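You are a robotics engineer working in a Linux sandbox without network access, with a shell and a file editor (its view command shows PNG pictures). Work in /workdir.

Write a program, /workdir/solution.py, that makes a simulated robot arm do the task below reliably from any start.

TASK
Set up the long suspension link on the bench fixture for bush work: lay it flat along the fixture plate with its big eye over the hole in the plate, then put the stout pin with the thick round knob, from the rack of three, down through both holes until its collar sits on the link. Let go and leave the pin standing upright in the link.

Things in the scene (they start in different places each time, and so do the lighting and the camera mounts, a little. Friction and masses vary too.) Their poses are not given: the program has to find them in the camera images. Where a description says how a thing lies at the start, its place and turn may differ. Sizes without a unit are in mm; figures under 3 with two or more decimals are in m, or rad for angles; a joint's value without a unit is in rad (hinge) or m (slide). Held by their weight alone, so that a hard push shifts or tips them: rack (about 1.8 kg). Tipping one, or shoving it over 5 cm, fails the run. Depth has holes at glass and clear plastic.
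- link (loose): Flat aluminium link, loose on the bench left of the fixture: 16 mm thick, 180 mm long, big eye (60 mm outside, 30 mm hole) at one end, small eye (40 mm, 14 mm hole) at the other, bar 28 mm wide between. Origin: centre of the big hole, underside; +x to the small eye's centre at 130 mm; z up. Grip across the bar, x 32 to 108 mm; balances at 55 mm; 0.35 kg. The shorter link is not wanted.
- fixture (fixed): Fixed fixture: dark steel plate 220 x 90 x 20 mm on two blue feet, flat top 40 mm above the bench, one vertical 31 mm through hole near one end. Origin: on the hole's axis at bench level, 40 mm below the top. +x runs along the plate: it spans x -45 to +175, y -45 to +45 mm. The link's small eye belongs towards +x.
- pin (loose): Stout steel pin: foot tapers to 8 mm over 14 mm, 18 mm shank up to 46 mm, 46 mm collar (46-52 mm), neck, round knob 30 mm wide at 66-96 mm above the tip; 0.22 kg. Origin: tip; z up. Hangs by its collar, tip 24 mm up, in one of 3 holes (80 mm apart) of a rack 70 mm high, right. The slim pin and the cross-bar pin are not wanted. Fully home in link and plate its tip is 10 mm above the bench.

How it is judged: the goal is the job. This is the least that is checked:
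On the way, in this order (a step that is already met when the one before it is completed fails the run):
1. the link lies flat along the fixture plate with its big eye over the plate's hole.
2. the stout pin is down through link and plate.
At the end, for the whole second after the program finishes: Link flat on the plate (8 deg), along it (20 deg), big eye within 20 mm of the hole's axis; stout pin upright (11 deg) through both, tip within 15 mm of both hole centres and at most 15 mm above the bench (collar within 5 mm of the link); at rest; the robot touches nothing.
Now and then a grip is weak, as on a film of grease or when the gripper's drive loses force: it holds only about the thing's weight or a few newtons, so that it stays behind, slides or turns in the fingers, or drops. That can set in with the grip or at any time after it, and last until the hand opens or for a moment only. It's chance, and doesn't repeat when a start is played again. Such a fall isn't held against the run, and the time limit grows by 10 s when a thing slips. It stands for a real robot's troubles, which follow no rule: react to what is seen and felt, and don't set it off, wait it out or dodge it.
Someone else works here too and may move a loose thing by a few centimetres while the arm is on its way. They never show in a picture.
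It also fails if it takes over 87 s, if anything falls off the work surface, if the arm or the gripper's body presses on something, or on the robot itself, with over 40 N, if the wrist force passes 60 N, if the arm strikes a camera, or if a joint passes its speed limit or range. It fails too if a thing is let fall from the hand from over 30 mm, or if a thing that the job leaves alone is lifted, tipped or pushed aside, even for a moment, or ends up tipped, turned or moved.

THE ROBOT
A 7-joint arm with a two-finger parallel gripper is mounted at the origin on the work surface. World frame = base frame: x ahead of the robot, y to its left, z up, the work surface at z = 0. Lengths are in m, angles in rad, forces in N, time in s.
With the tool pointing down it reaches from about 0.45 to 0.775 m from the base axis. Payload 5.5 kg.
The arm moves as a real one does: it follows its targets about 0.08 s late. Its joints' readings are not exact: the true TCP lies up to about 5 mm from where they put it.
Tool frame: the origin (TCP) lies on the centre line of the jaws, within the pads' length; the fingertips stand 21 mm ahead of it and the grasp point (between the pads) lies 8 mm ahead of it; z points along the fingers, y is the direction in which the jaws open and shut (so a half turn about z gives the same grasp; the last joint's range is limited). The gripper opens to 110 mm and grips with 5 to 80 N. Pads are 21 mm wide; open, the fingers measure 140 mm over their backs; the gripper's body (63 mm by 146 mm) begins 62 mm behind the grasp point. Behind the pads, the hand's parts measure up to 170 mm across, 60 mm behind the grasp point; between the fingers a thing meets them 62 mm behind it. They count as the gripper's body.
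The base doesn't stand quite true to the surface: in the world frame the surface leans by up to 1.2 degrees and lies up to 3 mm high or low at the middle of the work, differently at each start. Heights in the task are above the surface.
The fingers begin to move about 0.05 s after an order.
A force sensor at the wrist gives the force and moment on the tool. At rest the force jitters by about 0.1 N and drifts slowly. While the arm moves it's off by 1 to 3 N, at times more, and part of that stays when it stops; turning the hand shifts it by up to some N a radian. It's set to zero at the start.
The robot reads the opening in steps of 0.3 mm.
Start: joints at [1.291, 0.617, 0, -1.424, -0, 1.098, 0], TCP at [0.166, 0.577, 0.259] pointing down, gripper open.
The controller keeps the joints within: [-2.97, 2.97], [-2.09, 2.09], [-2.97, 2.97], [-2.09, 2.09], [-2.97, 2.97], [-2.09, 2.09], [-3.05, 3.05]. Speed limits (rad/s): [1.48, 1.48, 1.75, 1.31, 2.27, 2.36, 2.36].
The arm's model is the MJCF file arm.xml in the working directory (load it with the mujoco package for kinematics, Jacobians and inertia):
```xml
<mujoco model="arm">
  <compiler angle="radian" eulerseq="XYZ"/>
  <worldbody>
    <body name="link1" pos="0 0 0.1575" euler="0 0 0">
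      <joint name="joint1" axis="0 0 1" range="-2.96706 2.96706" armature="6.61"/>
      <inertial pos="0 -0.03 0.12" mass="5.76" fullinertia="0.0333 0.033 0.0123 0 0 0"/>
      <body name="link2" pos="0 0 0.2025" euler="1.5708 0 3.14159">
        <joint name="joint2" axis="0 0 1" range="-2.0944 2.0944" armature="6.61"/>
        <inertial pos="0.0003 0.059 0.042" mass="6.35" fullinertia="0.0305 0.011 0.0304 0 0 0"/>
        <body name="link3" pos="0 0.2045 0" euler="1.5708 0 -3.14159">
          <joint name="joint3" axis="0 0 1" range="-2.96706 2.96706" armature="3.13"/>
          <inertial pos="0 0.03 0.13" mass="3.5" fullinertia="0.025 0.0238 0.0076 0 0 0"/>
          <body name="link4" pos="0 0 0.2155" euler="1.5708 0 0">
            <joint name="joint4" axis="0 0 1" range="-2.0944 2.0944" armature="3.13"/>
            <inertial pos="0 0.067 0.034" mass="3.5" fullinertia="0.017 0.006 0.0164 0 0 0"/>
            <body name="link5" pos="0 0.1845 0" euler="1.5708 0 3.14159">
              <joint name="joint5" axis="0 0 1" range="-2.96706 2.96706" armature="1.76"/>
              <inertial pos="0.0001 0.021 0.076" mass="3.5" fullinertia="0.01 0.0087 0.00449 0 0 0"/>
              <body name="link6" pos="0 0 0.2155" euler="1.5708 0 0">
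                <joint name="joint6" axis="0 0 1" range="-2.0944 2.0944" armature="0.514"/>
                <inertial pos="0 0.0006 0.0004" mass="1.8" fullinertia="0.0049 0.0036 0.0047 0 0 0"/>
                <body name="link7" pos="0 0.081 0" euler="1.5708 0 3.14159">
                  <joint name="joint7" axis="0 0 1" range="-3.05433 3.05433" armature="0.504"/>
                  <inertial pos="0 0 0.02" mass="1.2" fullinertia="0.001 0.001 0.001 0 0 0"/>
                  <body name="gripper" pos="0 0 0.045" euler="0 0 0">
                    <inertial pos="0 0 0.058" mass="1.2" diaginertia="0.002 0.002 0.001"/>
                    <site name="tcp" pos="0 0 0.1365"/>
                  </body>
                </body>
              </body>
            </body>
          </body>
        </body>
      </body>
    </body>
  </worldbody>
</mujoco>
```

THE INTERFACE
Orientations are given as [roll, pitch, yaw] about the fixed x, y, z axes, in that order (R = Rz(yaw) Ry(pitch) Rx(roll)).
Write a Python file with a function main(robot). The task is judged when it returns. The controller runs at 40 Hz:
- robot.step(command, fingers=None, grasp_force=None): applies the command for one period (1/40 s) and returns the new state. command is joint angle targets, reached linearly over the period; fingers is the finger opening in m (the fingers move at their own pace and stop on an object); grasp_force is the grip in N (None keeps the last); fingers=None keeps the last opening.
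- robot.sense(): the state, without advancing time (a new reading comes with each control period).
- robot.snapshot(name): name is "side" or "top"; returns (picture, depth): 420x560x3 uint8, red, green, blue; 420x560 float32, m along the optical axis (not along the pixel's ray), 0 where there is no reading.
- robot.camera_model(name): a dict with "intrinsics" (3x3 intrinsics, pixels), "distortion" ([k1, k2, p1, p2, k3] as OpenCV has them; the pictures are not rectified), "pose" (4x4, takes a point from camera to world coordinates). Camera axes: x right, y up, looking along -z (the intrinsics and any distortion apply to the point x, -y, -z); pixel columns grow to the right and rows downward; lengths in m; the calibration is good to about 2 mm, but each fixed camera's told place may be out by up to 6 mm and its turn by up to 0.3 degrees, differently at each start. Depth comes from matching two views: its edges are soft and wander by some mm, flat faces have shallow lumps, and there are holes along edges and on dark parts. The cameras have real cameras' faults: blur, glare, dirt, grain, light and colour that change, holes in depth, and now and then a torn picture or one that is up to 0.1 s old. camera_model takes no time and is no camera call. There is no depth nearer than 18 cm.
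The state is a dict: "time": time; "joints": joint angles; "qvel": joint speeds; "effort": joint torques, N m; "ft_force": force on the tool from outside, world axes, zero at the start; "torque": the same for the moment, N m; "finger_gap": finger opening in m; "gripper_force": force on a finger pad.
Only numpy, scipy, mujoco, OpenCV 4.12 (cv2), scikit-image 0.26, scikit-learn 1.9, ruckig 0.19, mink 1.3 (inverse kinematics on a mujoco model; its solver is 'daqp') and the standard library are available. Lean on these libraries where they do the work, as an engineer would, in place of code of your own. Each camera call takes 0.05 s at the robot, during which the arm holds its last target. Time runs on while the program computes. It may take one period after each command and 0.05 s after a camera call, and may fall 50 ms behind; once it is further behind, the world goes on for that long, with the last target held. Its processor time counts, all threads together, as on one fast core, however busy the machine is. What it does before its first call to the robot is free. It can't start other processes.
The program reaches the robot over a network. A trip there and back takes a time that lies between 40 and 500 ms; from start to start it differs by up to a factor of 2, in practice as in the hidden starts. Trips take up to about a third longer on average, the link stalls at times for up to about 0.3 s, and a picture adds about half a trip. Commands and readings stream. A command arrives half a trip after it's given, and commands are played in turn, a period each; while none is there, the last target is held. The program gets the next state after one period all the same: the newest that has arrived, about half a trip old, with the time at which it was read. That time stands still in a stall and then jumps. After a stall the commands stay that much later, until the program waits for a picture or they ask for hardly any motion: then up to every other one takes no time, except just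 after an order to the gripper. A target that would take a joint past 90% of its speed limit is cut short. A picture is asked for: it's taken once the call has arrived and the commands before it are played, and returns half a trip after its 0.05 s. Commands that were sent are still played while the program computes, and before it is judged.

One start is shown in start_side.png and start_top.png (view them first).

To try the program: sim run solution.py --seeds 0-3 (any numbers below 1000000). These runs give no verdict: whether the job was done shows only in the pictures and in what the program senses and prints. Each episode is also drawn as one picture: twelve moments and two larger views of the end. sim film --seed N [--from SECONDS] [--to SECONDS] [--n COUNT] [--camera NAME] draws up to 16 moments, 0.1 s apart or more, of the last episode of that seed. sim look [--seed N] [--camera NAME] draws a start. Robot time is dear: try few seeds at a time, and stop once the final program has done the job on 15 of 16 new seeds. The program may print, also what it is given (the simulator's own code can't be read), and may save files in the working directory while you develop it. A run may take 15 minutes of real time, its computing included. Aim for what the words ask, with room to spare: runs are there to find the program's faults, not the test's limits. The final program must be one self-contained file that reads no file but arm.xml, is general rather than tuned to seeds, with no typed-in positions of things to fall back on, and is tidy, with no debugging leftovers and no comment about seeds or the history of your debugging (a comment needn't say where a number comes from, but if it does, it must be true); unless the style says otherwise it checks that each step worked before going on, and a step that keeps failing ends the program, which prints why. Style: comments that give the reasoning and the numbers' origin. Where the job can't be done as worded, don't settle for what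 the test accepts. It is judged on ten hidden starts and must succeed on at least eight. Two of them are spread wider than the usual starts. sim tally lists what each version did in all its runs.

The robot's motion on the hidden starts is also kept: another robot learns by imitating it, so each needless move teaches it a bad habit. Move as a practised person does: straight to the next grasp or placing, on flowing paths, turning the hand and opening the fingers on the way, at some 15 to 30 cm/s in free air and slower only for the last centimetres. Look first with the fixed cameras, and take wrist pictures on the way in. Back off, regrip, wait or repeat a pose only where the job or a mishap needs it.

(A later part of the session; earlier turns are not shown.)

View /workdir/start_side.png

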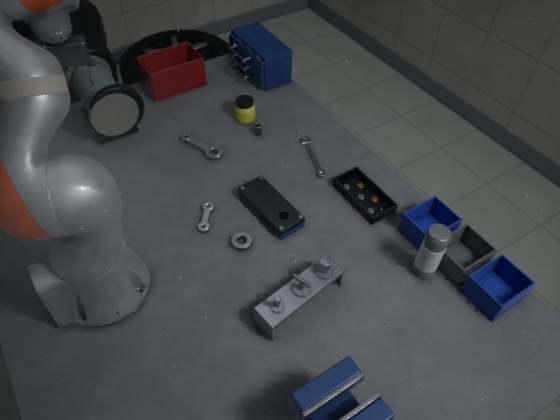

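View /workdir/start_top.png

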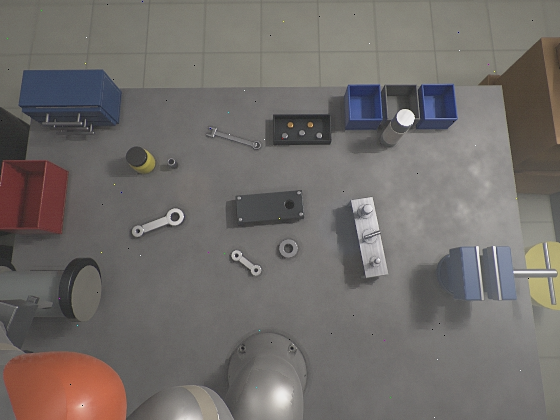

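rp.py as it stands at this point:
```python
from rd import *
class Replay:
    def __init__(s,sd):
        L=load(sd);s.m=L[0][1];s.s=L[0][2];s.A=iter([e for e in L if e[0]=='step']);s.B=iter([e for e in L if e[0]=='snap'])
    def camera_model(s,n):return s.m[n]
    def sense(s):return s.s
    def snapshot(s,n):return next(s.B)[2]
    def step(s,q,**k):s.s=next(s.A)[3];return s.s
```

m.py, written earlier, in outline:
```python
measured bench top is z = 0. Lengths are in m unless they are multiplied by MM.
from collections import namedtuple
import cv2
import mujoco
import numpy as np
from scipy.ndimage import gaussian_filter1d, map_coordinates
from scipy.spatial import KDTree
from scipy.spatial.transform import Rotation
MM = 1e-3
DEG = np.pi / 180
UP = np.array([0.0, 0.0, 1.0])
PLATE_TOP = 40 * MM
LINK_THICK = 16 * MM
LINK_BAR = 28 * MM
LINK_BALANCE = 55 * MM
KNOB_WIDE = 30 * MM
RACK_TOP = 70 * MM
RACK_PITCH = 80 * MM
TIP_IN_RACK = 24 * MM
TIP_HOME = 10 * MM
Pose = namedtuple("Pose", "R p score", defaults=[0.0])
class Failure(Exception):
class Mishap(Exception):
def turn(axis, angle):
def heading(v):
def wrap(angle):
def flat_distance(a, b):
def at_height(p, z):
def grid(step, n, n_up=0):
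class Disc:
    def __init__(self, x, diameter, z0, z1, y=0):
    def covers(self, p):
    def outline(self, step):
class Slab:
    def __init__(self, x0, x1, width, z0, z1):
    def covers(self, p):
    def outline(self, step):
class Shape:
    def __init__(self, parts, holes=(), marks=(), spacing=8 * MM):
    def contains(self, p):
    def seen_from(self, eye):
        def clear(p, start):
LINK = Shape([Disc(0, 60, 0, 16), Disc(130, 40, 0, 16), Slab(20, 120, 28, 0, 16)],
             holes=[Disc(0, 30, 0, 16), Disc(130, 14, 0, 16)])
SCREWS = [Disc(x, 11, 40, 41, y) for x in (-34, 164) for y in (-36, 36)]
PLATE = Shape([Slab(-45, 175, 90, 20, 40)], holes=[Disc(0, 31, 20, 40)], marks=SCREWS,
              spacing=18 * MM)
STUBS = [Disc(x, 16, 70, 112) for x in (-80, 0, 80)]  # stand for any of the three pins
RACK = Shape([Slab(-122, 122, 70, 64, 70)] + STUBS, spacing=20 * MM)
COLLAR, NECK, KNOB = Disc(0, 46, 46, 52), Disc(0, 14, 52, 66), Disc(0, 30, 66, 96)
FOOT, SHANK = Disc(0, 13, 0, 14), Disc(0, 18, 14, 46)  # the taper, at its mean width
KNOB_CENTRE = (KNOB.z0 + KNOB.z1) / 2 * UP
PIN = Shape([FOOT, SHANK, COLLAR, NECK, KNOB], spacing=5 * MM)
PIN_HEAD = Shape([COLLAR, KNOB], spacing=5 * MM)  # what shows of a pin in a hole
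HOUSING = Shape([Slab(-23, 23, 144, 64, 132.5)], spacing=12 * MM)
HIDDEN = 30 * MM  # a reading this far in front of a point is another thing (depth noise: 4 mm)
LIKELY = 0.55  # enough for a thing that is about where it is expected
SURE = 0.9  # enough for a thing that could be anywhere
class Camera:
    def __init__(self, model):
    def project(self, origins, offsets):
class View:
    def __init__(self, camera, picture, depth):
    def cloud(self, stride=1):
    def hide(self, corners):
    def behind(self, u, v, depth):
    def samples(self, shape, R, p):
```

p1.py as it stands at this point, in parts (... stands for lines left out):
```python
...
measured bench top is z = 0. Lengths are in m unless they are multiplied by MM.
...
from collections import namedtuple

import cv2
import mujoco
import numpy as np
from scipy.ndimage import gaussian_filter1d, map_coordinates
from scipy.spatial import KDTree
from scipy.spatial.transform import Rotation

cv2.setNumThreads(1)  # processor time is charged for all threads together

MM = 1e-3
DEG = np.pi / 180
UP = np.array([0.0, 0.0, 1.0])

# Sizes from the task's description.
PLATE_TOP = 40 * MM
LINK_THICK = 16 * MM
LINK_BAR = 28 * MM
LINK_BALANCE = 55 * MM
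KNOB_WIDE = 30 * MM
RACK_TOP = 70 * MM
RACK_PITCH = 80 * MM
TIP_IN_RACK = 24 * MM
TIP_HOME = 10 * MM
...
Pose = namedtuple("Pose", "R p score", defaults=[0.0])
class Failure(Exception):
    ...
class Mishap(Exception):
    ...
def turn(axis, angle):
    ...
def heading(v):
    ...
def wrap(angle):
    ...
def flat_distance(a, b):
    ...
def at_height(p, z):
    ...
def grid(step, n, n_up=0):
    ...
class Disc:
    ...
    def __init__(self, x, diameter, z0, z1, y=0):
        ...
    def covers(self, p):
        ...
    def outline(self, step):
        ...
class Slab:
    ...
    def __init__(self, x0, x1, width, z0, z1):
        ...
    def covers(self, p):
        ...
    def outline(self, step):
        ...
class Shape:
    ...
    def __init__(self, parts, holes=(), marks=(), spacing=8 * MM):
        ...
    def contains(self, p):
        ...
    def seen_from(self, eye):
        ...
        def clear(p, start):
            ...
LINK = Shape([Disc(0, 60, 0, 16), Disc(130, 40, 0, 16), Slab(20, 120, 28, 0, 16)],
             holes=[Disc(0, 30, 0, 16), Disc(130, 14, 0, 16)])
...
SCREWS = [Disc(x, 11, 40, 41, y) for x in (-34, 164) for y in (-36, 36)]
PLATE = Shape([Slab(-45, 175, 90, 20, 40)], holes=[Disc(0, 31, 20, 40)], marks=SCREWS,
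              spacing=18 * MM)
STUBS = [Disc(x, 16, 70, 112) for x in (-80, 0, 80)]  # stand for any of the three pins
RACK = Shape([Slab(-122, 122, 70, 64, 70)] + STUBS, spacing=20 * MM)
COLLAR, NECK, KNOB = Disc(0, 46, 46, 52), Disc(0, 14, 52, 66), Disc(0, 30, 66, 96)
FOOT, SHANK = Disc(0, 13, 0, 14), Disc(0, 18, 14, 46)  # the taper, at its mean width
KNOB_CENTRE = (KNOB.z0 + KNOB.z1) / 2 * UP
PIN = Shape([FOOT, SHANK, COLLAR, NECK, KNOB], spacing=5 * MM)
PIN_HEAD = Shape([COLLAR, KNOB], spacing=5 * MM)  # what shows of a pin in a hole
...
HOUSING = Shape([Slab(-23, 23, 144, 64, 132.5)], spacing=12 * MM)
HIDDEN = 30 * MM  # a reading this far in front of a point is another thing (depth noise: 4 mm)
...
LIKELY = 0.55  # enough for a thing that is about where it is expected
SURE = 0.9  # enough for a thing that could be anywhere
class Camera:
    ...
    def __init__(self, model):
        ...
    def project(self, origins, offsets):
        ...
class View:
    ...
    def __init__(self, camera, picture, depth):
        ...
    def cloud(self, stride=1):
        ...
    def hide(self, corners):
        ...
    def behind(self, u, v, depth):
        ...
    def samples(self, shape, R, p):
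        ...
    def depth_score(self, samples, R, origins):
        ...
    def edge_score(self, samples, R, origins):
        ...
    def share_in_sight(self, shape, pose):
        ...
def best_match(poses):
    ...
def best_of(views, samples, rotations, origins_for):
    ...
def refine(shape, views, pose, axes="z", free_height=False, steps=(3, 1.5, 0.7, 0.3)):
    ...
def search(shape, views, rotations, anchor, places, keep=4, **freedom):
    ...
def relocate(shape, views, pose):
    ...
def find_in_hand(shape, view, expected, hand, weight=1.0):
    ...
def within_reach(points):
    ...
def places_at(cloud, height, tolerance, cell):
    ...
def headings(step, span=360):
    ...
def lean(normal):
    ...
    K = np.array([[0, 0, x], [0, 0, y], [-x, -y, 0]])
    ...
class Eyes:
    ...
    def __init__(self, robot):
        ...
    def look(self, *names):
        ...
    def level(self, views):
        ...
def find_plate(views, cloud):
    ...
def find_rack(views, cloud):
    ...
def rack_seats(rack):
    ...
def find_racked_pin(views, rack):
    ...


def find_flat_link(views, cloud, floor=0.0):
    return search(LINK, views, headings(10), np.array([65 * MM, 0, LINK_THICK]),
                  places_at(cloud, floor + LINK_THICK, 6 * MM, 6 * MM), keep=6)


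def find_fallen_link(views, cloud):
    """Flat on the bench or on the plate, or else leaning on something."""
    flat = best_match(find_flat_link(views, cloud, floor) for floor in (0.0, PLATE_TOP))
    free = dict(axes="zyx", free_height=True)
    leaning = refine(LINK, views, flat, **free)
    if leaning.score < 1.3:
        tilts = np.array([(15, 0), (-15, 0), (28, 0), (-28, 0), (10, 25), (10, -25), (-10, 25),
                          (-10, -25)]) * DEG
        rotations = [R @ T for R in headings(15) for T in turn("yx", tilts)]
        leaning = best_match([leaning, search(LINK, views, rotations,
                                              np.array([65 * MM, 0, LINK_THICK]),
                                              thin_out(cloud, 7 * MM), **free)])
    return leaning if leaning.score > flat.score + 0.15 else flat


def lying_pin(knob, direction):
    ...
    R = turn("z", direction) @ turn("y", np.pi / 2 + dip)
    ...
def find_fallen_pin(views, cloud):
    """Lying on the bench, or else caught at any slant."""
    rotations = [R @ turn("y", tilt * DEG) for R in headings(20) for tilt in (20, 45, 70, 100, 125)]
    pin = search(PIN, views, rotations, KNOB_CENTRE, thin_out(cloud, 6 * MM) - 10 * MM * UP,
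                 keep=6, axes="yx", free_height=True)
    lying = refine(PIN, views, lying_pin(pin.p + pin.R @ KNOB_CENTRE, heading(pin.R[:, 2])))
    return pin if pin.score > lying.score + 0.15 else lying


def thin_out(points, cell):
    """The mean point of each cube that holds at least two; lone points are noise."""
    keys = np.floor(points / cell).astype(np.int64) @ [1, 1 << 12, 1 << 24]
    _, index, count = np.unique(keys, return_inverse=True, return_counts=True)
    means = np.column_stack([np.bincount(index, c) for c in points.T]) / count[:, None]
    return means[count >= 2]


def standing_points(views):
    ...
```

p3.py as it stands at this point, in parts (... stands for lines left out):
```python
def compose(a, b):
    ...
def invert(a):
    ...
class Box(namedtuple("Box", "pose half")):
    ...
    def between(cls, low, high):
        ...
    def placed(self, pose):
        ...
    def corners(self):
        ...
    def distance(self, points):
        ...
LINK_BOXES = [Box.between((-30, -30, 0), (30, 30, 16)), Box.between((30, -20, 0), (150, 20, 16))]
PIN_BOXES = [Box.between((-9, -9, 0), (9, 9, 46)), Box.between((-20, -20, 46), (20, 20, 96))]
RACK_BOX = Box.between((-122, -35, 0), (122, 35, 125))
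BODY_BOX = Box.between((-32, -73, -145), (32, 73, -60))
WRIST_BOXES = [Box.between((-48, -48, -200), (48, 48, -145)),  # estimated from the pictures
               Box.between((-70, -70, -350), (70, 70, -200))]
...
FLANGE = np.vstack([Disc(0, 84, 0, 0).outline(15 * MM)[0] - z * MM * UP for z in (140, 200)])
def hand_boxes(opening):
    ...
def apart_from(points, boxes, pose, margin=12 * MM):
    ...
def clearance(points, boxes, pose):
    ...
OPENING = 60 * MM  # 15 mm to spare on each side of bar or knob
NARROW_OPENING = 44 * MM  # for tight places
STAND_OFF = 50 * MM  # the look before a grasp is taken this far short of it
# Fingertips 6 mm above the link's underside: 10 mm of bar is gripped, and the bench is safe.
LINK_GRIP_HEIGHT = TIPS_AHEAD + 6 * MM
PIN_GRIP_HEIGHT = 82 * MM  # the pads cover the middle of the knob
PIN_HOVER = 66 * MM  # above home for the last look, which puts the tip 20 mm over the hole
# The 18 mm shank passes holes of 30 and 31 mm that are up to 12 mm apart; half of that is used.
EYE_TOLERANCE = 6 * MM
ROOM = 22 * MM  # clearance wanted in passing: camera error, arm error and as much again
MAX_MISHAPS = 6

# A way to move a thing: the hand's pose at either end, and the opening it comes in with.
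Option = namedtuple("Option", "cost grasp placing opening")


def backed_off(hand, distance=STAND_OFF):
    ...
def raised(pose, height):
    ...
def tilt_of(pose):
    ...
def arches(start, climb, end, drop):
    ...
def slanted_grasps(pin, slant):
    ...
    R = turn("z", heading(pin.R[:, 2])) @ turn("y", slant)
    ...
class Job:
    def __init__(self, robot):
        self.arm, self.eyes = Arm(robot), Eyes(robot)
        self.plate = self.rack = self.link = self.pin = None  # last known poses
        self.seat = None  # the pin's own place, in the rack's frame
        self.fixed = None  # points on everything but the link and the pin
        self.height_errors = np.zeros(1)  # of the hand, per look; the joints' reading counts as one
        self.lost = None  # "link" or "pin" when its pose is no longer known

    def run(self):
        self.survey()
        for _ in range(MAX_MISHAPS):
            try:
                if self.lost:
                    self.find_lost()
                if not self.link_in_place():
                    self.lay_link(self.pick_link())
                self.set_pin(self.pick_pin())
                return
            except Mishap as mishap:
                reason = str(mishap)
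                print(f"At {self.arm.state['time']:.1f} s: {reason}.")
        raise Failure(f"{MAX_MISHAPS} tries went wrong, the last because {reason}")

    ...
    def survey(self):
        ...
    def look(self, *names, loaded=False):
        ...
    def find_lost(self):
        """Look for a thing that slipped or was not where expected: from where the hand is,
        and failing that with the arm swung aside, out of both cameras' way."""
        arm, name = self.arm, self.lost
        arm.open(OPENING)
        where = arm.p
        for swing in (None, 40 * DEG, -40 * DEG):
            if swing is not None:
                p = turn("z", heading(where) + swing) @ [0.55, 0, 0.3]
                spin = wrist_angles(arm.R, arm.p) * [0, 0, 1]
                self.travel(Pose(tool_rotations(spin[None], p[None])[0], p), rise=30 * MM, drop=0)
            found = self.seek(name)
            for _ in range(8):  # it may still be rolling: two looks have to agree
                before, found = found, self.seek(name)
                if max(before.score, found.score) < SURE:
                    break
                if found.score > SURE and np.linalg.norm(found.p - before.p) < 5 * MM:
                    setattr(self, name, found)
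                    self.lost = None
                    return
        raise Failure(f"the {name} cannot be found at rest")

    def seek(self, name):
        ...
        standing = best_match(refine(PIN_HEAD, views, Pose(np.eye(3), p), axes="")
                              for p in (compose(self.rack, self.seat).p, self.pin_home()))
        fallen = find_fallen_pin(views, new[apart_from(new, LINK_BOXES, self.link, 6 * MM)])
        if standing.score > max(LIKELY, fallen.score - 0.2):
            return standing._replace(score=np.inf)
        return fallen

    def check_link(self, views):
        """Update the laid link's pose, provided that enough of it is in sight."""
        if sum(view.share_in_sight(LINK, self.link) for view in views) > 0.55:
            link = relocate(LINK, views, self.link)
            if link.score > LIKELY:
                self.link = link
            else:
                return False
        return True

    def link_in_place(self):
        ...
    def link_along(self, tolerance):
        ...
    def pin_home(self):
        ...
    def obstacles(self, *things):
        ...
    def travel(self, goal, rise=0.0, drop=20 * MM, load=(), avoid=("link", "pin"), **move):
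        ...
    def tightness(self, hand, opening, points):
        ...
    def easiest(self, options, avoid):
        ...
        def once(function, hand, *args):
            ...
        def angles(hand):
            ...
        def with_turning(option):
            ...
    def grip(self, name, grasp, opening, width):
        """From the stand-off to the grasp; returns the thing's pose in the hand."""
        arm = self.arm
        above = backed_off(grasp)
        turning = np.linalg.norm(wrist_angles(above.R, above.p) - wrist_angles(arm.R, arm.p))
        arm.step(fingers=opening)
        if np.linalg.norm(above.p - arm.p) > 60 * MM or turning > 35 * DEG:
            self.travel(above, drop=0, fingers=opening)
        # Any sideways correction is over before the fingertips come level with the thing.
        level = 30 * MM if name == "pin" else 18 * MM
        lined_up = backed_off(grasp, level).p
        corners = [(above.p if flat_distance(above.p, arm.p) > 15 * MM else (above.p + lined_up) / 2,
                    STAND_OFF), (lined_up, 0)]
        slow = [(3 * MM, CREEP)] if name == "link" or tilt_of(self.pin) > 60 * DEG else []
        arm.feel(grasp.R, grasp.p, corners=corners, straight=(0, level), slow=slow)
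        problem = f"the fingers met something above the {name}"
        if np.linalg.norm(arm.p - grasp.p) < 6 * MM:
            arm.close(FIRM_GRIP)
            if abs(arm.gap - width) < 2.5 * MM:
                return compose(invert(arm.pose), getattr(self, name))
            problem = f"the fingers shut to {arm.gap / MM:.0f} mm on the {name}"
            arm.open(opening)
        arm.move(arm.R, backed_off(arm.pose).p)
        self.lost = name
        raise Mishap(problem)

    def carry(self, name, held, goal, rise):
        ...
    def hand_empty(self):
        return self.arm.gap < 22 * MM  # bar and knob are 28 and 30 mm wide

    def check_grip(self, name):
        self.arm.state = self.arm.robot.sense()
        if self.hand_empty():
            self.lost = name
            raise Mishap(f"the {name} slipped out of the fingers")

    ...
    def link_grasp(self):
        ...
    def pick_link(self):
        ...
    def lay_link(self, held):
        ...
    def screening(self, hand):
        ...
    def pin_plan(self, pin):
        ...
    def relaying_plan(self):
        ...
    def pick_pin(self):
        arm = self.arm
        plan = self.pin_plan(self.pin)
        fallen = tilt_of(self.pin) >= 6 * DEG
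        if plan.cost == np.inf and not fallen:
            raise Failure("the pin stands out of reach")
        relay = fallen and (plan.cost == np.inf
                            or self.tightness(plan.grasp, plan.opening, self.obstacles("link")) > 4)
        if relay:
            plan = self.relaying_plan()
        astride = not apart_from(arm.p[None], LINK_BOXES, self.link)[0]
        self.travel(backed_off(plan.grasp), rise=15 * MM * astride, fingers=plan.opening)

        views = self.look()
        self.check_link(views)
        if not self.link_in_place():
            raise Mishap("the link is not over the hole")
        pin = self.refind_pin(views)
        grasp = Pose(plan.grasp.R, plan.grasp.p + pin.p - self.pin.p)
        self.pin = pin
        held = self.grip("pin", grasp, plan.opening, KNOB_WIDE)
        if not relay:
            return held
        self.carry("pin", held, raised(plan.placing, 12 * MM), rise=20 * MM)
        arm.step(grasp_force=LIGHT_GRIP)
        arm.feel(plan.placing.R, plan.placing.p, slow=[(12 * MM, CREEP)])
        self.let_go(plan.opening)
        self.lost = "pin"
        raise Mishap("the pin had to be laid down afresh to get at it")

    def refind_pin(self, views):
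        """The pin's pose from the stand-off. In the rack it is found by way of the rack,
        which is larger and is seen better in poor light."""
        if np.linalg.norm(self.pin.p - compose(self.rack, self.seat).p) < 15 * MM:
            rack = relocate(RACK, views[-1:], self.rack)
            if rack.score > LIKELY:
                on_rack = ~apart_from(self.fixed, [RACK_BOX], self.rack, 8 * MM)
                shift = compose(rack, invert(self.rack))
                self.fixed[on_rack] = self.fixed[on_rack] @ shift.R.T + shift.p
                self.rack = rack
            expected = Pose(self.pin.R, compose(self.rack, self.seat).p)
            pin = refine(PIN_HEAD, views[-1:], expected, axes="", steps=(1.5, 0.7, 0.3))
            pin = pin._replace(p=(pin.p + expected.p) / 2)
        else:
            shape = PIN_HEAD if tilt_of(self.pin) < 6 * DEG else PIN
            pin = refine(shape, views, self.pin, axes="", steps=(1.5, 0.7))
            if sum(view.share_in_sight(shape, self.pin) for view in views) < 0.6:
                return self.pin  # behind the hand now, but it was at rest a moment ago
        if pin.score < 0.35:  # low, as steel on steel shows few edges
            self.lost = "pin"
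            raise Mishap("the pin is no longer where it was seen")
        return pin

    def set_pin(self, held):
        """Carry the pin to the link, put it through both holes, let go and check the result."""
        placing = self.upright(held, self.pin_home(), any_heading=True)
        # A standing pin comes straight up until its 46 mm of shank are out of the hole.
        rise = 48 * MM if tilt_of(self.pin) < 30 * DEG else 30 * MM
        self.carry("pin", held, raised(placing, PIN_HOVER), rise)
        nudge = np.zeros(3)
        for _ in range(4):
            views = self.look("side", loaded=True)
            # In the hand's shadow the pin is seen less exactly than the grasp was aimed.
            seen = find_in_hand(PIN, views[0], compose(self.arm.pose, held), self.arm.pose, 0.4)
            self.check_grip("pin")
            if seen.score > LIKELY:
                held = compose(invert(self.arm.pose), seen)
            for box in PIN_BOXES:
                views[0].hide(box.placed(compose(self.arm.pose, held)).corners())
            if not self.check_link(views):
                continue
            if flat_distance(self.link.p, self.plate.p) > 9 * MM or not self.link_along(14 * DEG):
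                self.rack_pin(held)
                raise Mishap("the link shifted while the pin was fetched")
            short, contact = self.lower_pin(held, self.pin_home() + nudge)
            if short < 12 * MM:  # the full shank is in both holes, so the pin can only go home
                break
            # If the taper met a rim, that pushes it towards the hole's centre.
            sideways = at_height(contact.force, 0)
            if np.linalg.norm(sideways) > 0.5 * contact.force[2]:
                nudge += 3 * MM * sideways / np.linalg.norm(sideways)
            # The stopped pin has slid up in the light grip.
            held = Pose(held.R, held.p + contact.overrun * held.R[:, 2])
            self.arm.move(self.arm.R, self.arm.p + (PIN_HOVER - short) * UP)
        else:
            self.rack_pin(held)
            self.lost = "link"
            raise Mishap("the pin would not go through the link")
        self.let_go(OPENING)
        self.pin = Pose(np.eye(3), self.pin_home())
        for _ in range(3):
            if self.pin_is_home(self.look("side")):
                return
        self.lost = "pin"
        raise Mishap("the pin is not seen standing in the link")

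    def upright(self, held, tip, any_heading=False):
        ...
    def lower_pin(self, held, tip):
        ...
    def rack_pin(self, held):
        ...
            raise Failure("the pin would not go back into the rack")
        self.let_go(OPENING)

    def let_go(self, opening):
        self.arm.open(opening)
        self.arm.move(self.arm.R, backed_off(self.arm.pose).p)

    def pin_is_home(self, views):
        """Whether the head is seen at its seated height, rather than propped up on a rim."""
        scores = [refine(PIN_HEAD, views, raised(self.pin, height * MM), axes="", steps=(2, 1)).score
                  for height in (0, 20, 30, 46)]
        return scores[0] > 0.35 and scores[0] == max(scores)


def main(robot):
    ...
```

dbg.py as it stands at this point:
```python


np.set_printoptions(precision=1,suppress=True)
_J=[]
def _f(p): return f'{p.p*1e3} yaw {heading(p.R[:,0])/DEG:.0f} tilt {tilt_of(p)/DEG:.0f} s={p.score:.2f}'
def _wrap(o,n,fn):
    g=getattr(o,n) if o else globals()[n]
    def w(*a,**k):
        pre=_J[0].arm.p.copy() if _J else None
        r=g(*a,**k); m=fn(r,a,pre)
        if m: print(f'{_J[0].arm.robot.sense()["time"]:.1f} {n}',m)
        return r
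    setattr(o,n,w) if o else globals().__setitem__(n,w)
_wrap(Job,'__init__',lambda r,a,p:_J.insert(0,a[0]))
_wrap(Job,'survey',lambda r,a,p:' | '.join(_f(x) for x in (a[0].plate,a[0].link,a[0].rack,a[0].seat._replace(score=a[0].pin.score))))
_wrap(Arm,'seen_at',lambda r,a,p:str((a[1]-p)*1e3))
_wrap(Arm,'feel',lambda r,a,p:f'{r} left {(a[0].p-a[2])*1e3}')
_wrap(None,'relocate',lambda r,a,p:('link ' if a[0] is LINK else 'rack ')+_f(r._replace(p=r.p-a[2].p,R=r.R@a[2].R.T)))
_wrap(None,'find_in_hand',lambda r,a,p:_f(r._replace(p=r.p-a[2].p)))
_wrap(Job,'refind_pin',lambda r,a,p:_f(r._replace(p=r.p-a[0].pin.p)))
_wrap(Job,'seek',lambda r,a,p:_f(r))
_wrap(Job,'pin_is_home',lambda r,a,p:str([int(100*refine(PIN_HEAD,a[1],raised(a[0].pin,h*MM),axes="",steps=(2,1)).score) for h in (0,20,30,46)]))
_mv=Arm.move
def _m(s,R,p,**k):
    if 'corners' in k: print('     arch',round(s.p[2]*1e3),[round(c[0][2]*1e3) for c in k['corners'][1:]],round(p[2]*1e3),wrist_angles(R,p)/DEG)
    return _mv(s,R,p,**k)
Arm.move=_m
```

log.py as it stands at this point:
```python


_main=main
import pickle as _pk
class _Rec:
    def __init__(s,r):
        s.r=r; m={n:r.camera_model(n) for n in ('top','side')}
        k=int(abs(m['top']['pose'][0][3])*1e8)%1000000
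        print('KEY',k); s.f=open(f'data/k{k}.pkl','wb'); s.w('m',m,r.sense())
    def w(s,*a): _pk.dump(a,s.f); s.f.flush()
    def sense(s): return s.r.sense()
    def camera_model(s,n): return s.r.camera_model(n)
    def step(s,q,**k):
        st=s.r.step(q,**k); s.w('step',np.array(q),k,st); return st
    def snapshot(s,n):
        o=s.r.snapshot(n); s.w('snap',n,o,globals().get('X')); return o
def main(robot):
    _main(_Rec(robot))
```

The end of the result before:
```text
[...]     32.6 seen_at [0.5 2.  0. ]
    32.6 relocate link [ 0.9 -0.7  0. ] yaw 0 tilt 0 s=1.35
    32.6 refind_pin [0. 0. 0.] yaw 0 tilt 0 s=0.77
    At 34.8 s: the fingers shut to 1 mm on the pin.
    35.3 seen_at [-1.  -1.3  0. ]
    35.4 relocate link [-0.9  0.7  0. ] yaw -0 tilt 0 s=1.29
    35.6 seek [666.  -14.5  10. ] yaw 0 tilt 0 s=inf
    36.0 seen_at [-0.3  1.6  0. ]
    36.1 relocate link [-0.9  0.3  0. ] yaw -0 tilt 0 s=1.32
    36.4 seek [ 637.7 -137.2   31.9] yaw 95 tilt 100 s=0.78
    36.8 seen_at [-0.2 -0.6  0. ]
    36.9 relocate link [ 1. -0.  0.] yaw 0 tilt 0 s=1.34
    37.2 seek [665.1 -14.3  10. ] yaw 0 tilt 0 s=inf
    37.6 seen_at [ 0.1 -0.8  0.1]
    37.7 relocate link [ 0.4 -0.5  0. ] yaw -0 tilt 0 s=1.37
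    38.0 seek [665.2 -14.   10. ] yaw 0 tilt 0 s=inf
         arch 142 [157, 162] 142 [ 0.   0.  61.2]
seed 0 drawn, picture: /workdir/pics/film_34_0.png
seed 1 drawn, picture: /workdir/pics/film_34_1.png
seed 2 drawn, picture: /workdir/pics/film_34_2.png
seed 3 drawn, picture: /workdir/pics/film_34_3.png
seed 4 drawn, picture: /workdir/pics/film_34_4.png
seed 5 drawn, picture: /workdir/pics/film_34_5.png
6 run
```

```bash
cd /workdir; cat p1.py p2.py p3.py > m.py; cp m.py m_old.py; for s in 1 2 4 5; do cp data/r$s.pkl data/rd$s.pkl; done
cat > t11.py <<'E'
exec(open('t8.py').read().split('def draw')[0])
import copy
sk=Job.seek;lk=Job.look;C=[];O=[]
def look(s,*a,**k):s.V=lk(s,*a,**k);return s.V
Job.look=look
def seek(s,n):
    r=sk(s,n)
    C.append(dict(sd=sd,name=n,arm=tuple(s.arm.pose),gap=s.arm.gap,fixed=s.fixed.copy(),V=[dict(v.__dict__,camera=dict(v.camera.__dict__)) for v in s.V],**{k:tuple(getattr(s,k)) for k in('plate','link','rack','seat','pin')}))
    return r
Job.seek=seek
for sd in sys.argv[2:]:
    with contextlib.redirect_stdout(io.StringIO()):
        try:main(Replay(sd))
        except StopIteration:pass
    c=[x for x in C if x['sd']==sd];a=([x for x in c if x['arm'][1][2]>.28]+c[-1:])[0]
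    g=lambda im:cv2.resize(np.clip(im[...,::-1]*(250/np.percentile(im,99.5)),0,255).astype('uint8'),None,fx=2,fy=2,interpolation=cv2.INTER_CUBIC)
    O.append(np.hstack([g(c[0]['V'][1]['pic'][130:350,160:460]),g(a['V'][1]['pic'][130:350,160:460]),g(a['V'][0]['pic'][90:310,160:460])]))
pickle.dump(C,open(sys.argv[1],'wb'));cv2.imwrite('a.png',np.vstack(O))
E
rm a.png; python t11.py data/seeks1.pkl d1 d2 d4 d5
```

View /workdir/a.png

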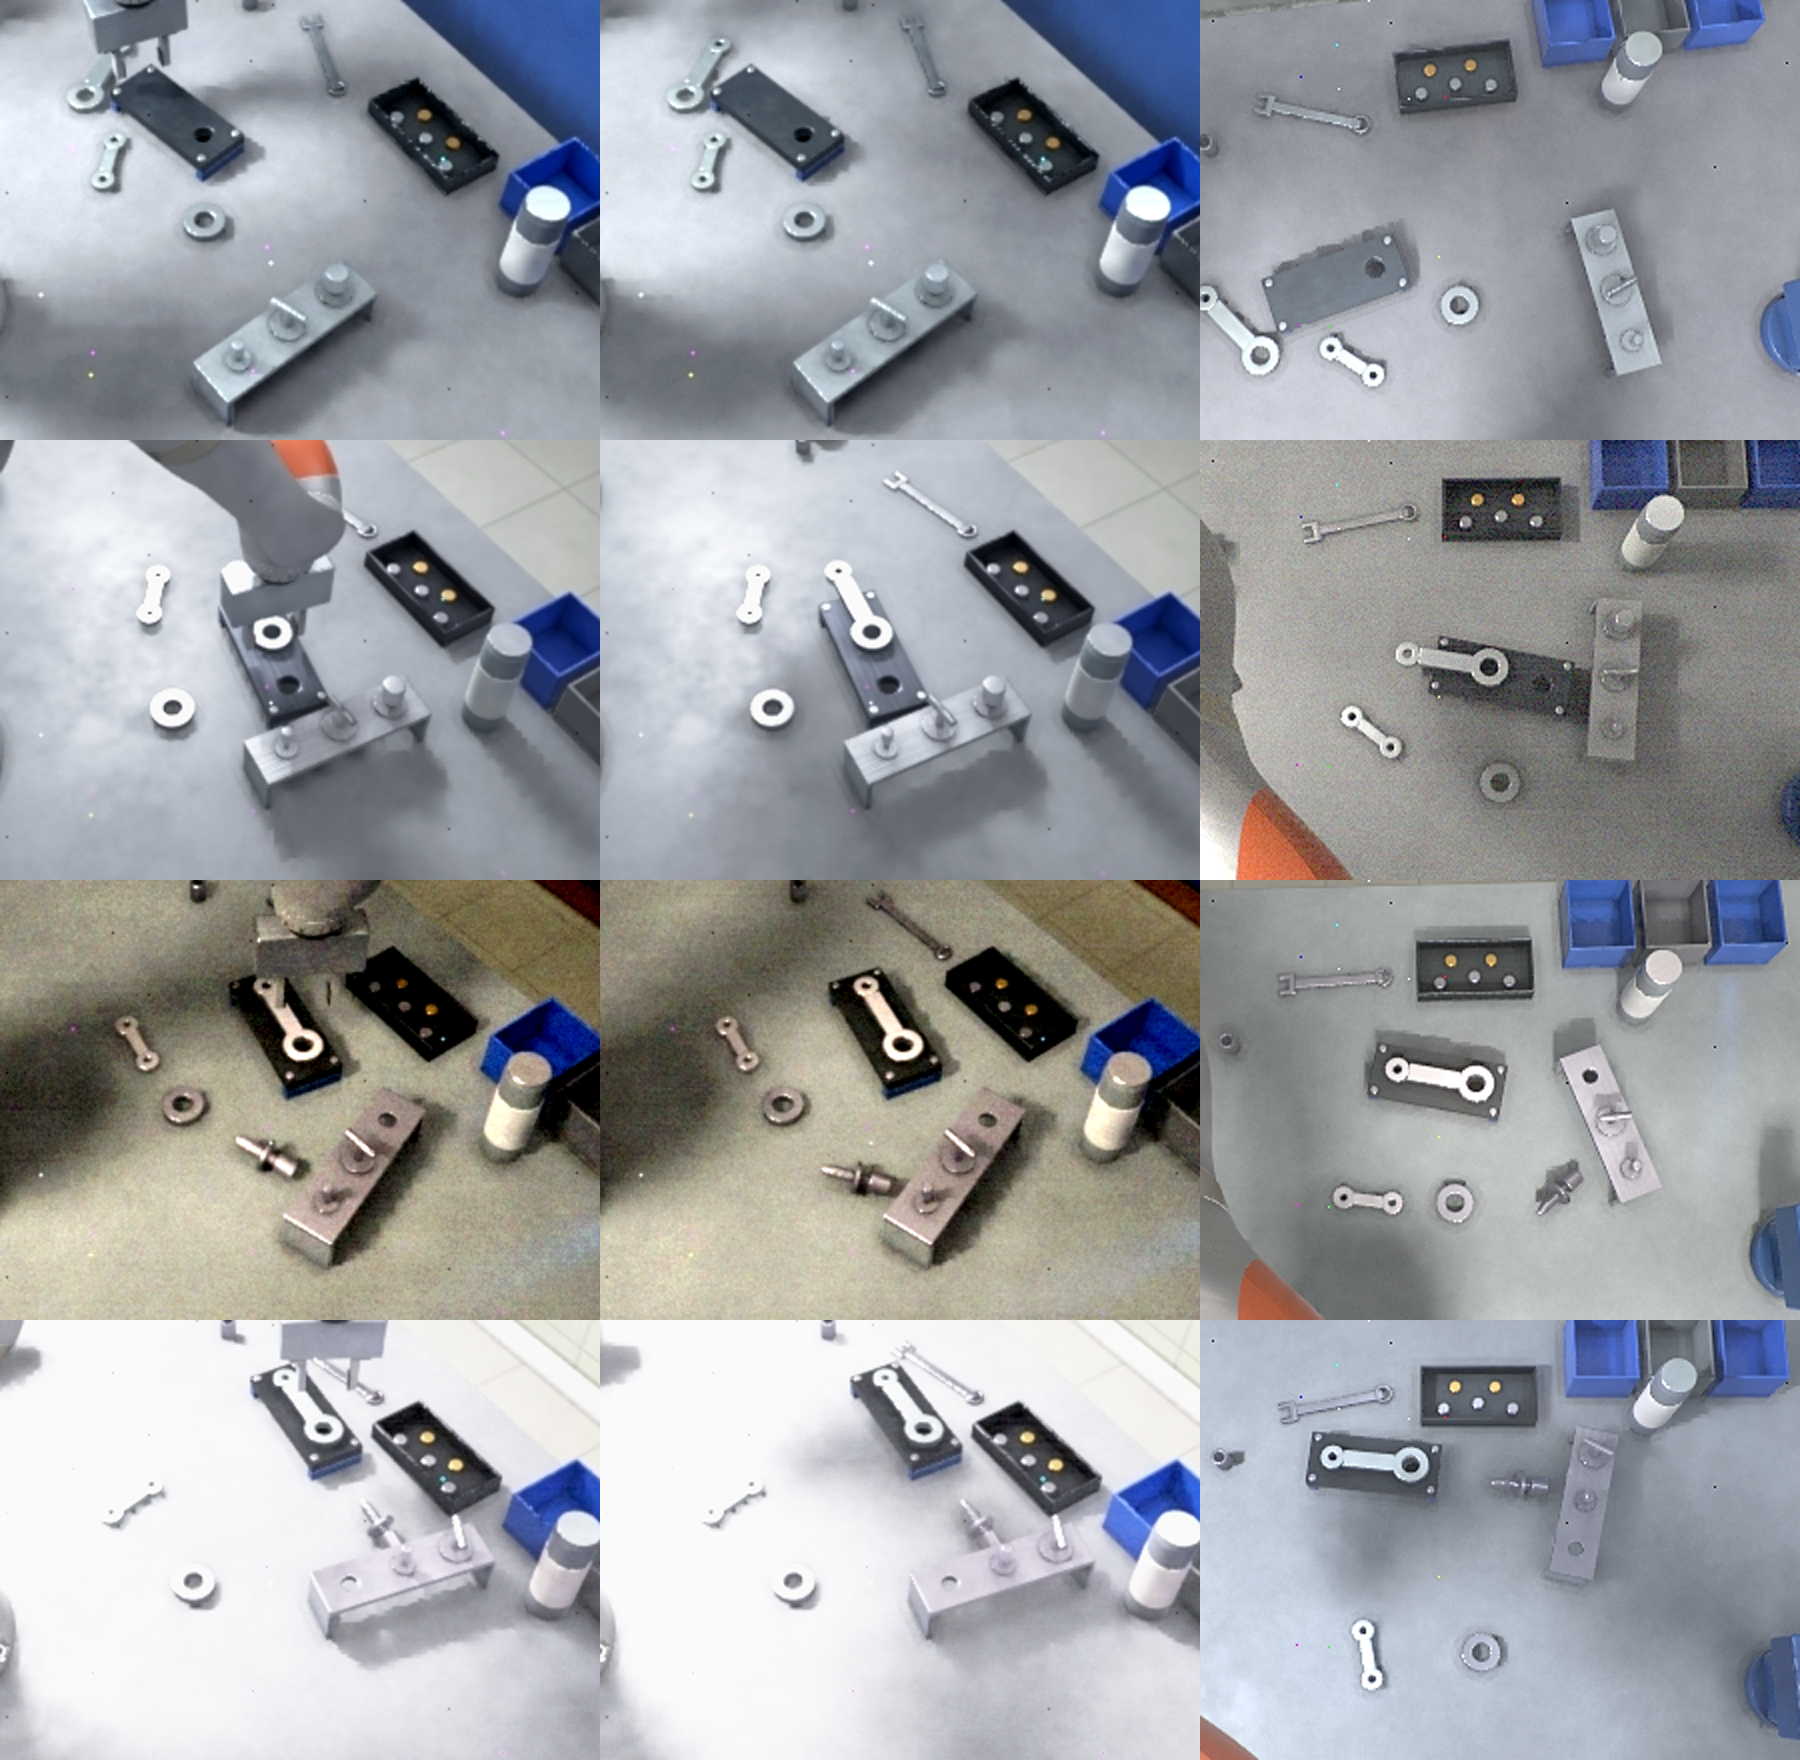

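```bash
cd /workdir; python - <<'E'
s=open('p1.py').read()
s=s.replace("import Rotation\n","import Rotation\nfrom sklearn.cluster import DBSCAN\n")
s=s.replace('''def thin_out(''','''def knob_is_there(views, pin):
    """Whether the depth shows a solid knob. Edges alone are also matched by an empty hole."""
    gaps = []
    for view in views:
        surface = view.samples(PIN_HEAD, pin.R, pin.p)[2]
        surface = surface[surface[:, 2] > KNOB_CENTRE[2]] @ pin.R.T
        gap, read = view.behind(*view.camera.project(pin.p[None], surface))
        gaps += list(gap[read & (gap > -HIDDEN)])
    return len(gaps) >= 8 and np.percentile(gaps, 35) < 18 * MM  # without it: 35 mm and more


def newcomers(points, known):
    """The points in sizeable clumps that were not among the known ones."""
    points = points[KDTree(known).query(points, distance_upper_bound=0.02)[0] > 10 * MM]
    if len(points) == 0:
        return points
    # A real surface gives one camera some 25 points within 10 mm; stray points lie thinner.
    labels = DBSCAN(eps=10 * MM, min_samples=12).fit_predict(points) + 1
    return points[(labels > 0) & (np.bincount(labels)[labels] >= 40)]


def thin_out(''')
s=s.replace('''def find_fallen_link(views, cloud):''','''def find_fallen_link(views, cloud, thorough):''').replace("if leaning.score < 1.3:","if thorough and leaning.score < 1.3:")
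s=s.replace("    lying = refine(PIN, views, lying_pin","    if pin.score < 0:\n        return pin\n    lying = refine(PIN, views, lying_pin")
open('p1.py','w').write(s)
s=open('p3.py').read()
a=s.index("            found = self.seek(name)");b=s.index("    def check_link")
s=s[:a]+'''            before = None
            for _ in range(12):
                found = self.seek(name, thorough=swing is not None)
                if found is None:
                    break
                # A pin on its side may still be rolling, so two looks have to agree.
                if (name == "link" or tilt_of(found) < UPRIGHT
                        or before and np.linalg.norm(found.p - before.p) < 4 * MM):
                    setattr(self, name, found)
                    self.lost = None
                    return
                before = found
        raise Failure(f"the {name} cannot be found at rest")

    def seek(self, name, thorough):
        """One look for the lost thing; its pose, or None."""
        views = self.look()
        points = standing_points(views)
        points = points[(flat_distance(points, self.plate.p) < 0.7) & (points[:, 2] < 0.14)]
        points = points[apart_from(points, hand_boxes(self.arm.gap), self.arm.pose)]
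        if name == "link":
            link = find_fallen_link(views, newcomers(points, self.fixed), thorough)
            return link if link.score > SURE else None
        self.check_link(views)
        # A pin that slid out over a hole stands in that hole.
        for tip in (self.pin_home(), compose(self.rack, self.seat).p):
            if self.pin_stands_at(views, tip):
                return Pose(np.eye(3), tip)
        new = newcomers(points[apart_from(points, LINK_BOXES, self.link, 8 * MM)], self.fixed)
        pin = find_fallen_pin(views, new)
        on_pin = ~apart_from(new, PIN_BOXES, pin, 5 * MM)
        return pin if pin.score > LIKELY and on_pin.sum() > (60 if thorough else 120) else None

    def pin_stands_at(self, views, tip):
        """Whether the head is seen at its seated height, rather than propped up on a rim."""
        fits = [refine(PIN_HEAD, views, Pose(np.eye(3), tip + height * MM * UP), axes="", steps=(2, 1))
                for height in (0, 20, 30, 46)]
        return best_match(fits) is fits[0] and knob_is_there(views, fits[0])

'''+s[b:]
s=s[:s.index("\n    def pin_is_home")]+s[s.index("\n\ndef main"):]
s=s.replace('self.pin_is_home(self.look("side"))','self.pin_stands_at(self.look("side"), self.pin.p)')
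s=s.replace("6 * DEG","UPRIGHT").replace("MAX_MISHAPS = 6","UPRIGHT = 6 * DEG  # a pin that leans less is straightened by the jaws\nMAX_MISHAPS = 6")
s=s.replace('''                    self.find_lost()
''','''                    self.find_lost()
                if np.linalg.norm(self.pin.p - self.pin_home()) < MM:  # it slid home by itself
                    if not self.link_along(15 * DEG):
                        raise Failure("the pin is in, but the link has been knocked askew")
                    return
''')
s=s.replace('''            self.lost = name
            raise Mishap(f"the {name} slipped''','''            # A thing that stayed behind is simply fetched again; any other has to be sought.
            self.lost = name if flat_distance(self.last_held_at, self.gripped_at) > 12 * MM else None
            raise Mishap(f"the {name} slipped''')
s=s.replace('''        return self.arm.gap < 22 * MM  # bar and knob are 28 and 30 mm wide
''','''        empty = self.arm.gap < 22 * MM  # bar and knob are 28 and 30 mm wide
        if not empty:
            self.last_held_at = self.arm.forward(self.arm.state["joints"])[1]
        return empty
''')
s=s.replace('''< 2.5 * MM:
''','''< 2.5 * MM:
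                self.gripped_at = self.last_held_at = arm.p
''')
s=s.replace('''        self.lost = None  #''','''        self.gripped_at = self.last_held_at = None  # places of the grasp point
        self.lost = None  #''')
s=s.replace("        if pin.score < 0.35:  # low, as steel on steel shows few edges","        # The least score is low, as steel on steel shows few edges.\n        if pin.score < 0.35 or not knob_is_there(views, pin):")
s=s.replace('''        self.travel(backed_off(plan.grasp), rise=15 * MM * astride''','''        self.travel(backed_off(plan.grasp), rise=15 * MM * astride''')
open('p3.py','w').write(s)
s=open('dbg.py').read()
s=s.replace("_wrap(Job,'seek',lambda r,a,p:_f(r))","_wrap(Job,'seek',lambda r,a,p:_f(r) if r else 'none')")
s=s[:s.index("_wrap(Job,'pin_is_home'")]+"_wrap(Job,'pin_stands_at',lambda r,a,p:str(r))\n"+s[s.index("_mv=Arm"):]
s=s.replace("f'{r} left","f'{r and r.force} left")
open('dbg.py','w').write(s)
s=open('log.py').read()
s=s.replace("def w(s,*a): _pk.dump(a,s.f); s.f.flush()","def w(s,*a):\n        if s.f.tell()<60e6: _pk.dump(a,s.f); s.f.flush()")
open('log.py','w').write(s)
E
ls -la data/rd5.pkl; cat p1.py p2.py p3.py > m.py; cat > t12.py <<'E'
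from rp import *
import m,sys,time
from m import *
f=lambda p:p and f'{p.p*1e3} az {heading(p.R[:,2 if tilt_of(p)>.8 else 0])/DEG:.0f} tilt {tilt_of(p)/DEG:.0f} s={p.score:.2f}'
nc=m.newcomers
def n2(a,b):r=nc(a,b);print(len(r),end=' ');return r
m.newcomers=n2
for c in pickle.load(open(sys.argv[1],'rb')):
    j=Job(Replay(c['sd']));V=[]
    for d in c['V']:
        v=View.__new__(View);v.__dict__=dict(d);v.camera=Camera.__new__(Camera);v.camera.__dict__=d['camera'];V.append(v)
    for k in('plate','link','rack','seat','pin'):setattr(j,k,Pose(*c[k]))
    j.fixed=c['fixed'];j.arm.R,j.arm.p=c['arm'][:2];j.arm.state=dict(j.arm.state,finger_gap=c['gap']);j.look=lambda:V
    t=time.process_time();r=j.seek(c['name'],j.arm.p[2]>.28);print(c['sd'],j.arm.p[2]>.28,f(r),round(time.process_time()-t,2))
    if r and c['name']=='pin' and j.arm.p[2]>.28:
        j.pin=r;t=time.process_time();p=j.pin_plan(r);print('      plan',p.cost,p.grasp and (wrist_angles(*p.grasp[:2])/DEG,wrist_angles(*p.placing[:2])/DEG,j.tightness(p.grasp,p.opening,j.obstacles('link'))),round(time.process_time()-t,2))
        t=time.process_time();p=j.relaying_plan();print('      relay',p.cost,p.placing.p*1e3,round(time.process_time()-t,2))
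E
python t12.py data/seeks1.pkl
```

```text
-rw-r--r-- 1 agent agent 67108864 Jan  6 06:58 data/rd5.pkl
767 d1 False [369.  244.1   0. ] az 32 tilt 0 s=1.06 0.26
706 d1 False [369.7 244.2   0. ] az 31 tilt 0 s=0.95 0.21
778 d1 False None 0.21
1460 d1 True [370.8 245.1   0. ] az 38 tilt 0 s=1.43 0.23
1304 d1 True [371.3 244.9   0. ] az 38 tilt 0 s=1.43 0.22
659 d2 False None 0.26
838 d2 False None 0.28
1481 d2 True [524.3 -94.1  40. ] az 80 tilt 0 s=1.49 0.27
1679 d2 True [524.7 -93.8  40. ] az 80 tilt 0 s=1.61 0.27
709 d4 False [ 453.5 -284.8   31.9] az 101 tilt 100 s=0.64 0.44
645 d4 False [ 372.9 -208.5   31.9] az -46 tilt 100 s=0.71 0.4
690 d4 False [ 368.  -211.7   31.9] az -44 tilt 100 s=0.65 0.41
589 d4 False [ 367.7 -211.6   31.9] az -42 tilt 100 s=0.76 0.44
606 d4 False [ 370.2 -210.8   31.9] az -43 tilt 100 s=0.68 0.38
953 d4 True [ 373.5 -207.6   31.9] az -46 tilt 100 s=0.81 0.42
      plan 19.02028795301871 (array([  7.5,  29. , -14.6]), array([ -63.5,   30.3, -115.5]), np.float64(14.221724421910704)) 0.04
      relay 7.928120571724593 [ 268.4 -386.5   18. ] 0.08
889 d4 True [ 374.8 -206.9   31.9] az -48 tilt 100 s=0.80 0.43
      plan 18.76552822131044 (array([  8.3,  28.8, -16.2]), array([-69.7,   8.9, -97.2]), np.float64(13.885503273238696)) 0.06
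      relay 8.037485307881765 [ 267.9 -387.5   18. ] 0.07
871 d4 True [ 374.3 -207.    31.9] az -47 tilt 100 s=0.78 0.43
      plan 18.90451515880153 (array([  7.8,  29. , -15.1]), array([ -63.2,   30.9, -116.1]), np.float64(14.09915761548932)) 0.05
      relay 7.936220532798563 [ 268.6 -386.4   18. ] 0.08
796 d4 False [ 366.6 -214.    31.9] az -40 tilt 100 s=0.70 0.43
789 d4 False [ 367.3 -212.2   31.9] az -42 tilt 100 s=0.69 0.43
808 d5 False [ 638.7 -137.4   31.9] az -89 tilt 100 s=0.82 0.45
772 d5 False [ 640.7 -137.3   31.9] az -90 tilt 100 s=0.79 0.41
816 d5 False [ 639.6 -137.6   31.9] az -89 tilt 100 s=0.84 0.42
811 d5 False [ 642.3 -137.9   31.9] az -91 tilt 100 s=0.83 0.43
807 d5 True [ 643.8 -137.7   31.9] az -91 tilt 100 s=0.70 0.44
      plan 17.7367022075139 (array([ 28.6,   9.1, 107.6]), array([-70.3,   1.6,  88.7]), np.float64(12.51185256460105)) 0.07
      relay 5.72616116818066 [521.9 -99.4  18. ] 0.06
797 d5 True [ 641.3 -137.8   31.9] az -89 tilt 100 s=0.74 0.43
      plan 17.586576726269257 (array([ 28.2,  10.2, 110. ]), array([-70.3,  -1.4,  91.2]), np.float64(12.372040763667629)) 0.07
      relay 6.19359035402293 [522.8 -99.4  18. ] 0.06
803 d5 False [ 641.  -137.6   31.9] az -89 tilt 100 s=0.85 0.41
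792 d5 False [ 642.5 -138.    31.9] az -92 tilt 100 s=0.81 0.41
808 d5 False [ 640.1 -136.9   31.9] az -89 tilt 100 s=0.77 0.41
825 d5 False [ 642.1 -137.6   31.9] az -91 tilt 100 s=0.76 0.39
757 d5 False [ 637.7 -137.2   31.9] az -85 tilt 100 s=0.78 0.41
836 d5 False [ 638.2 -137.6   31.9] az -88 tilt 100 s=0.78 0.42
777 d5 False [ 642.6 -137.5   31.9] az -92 tilt 100 s=0.85 0.43
```

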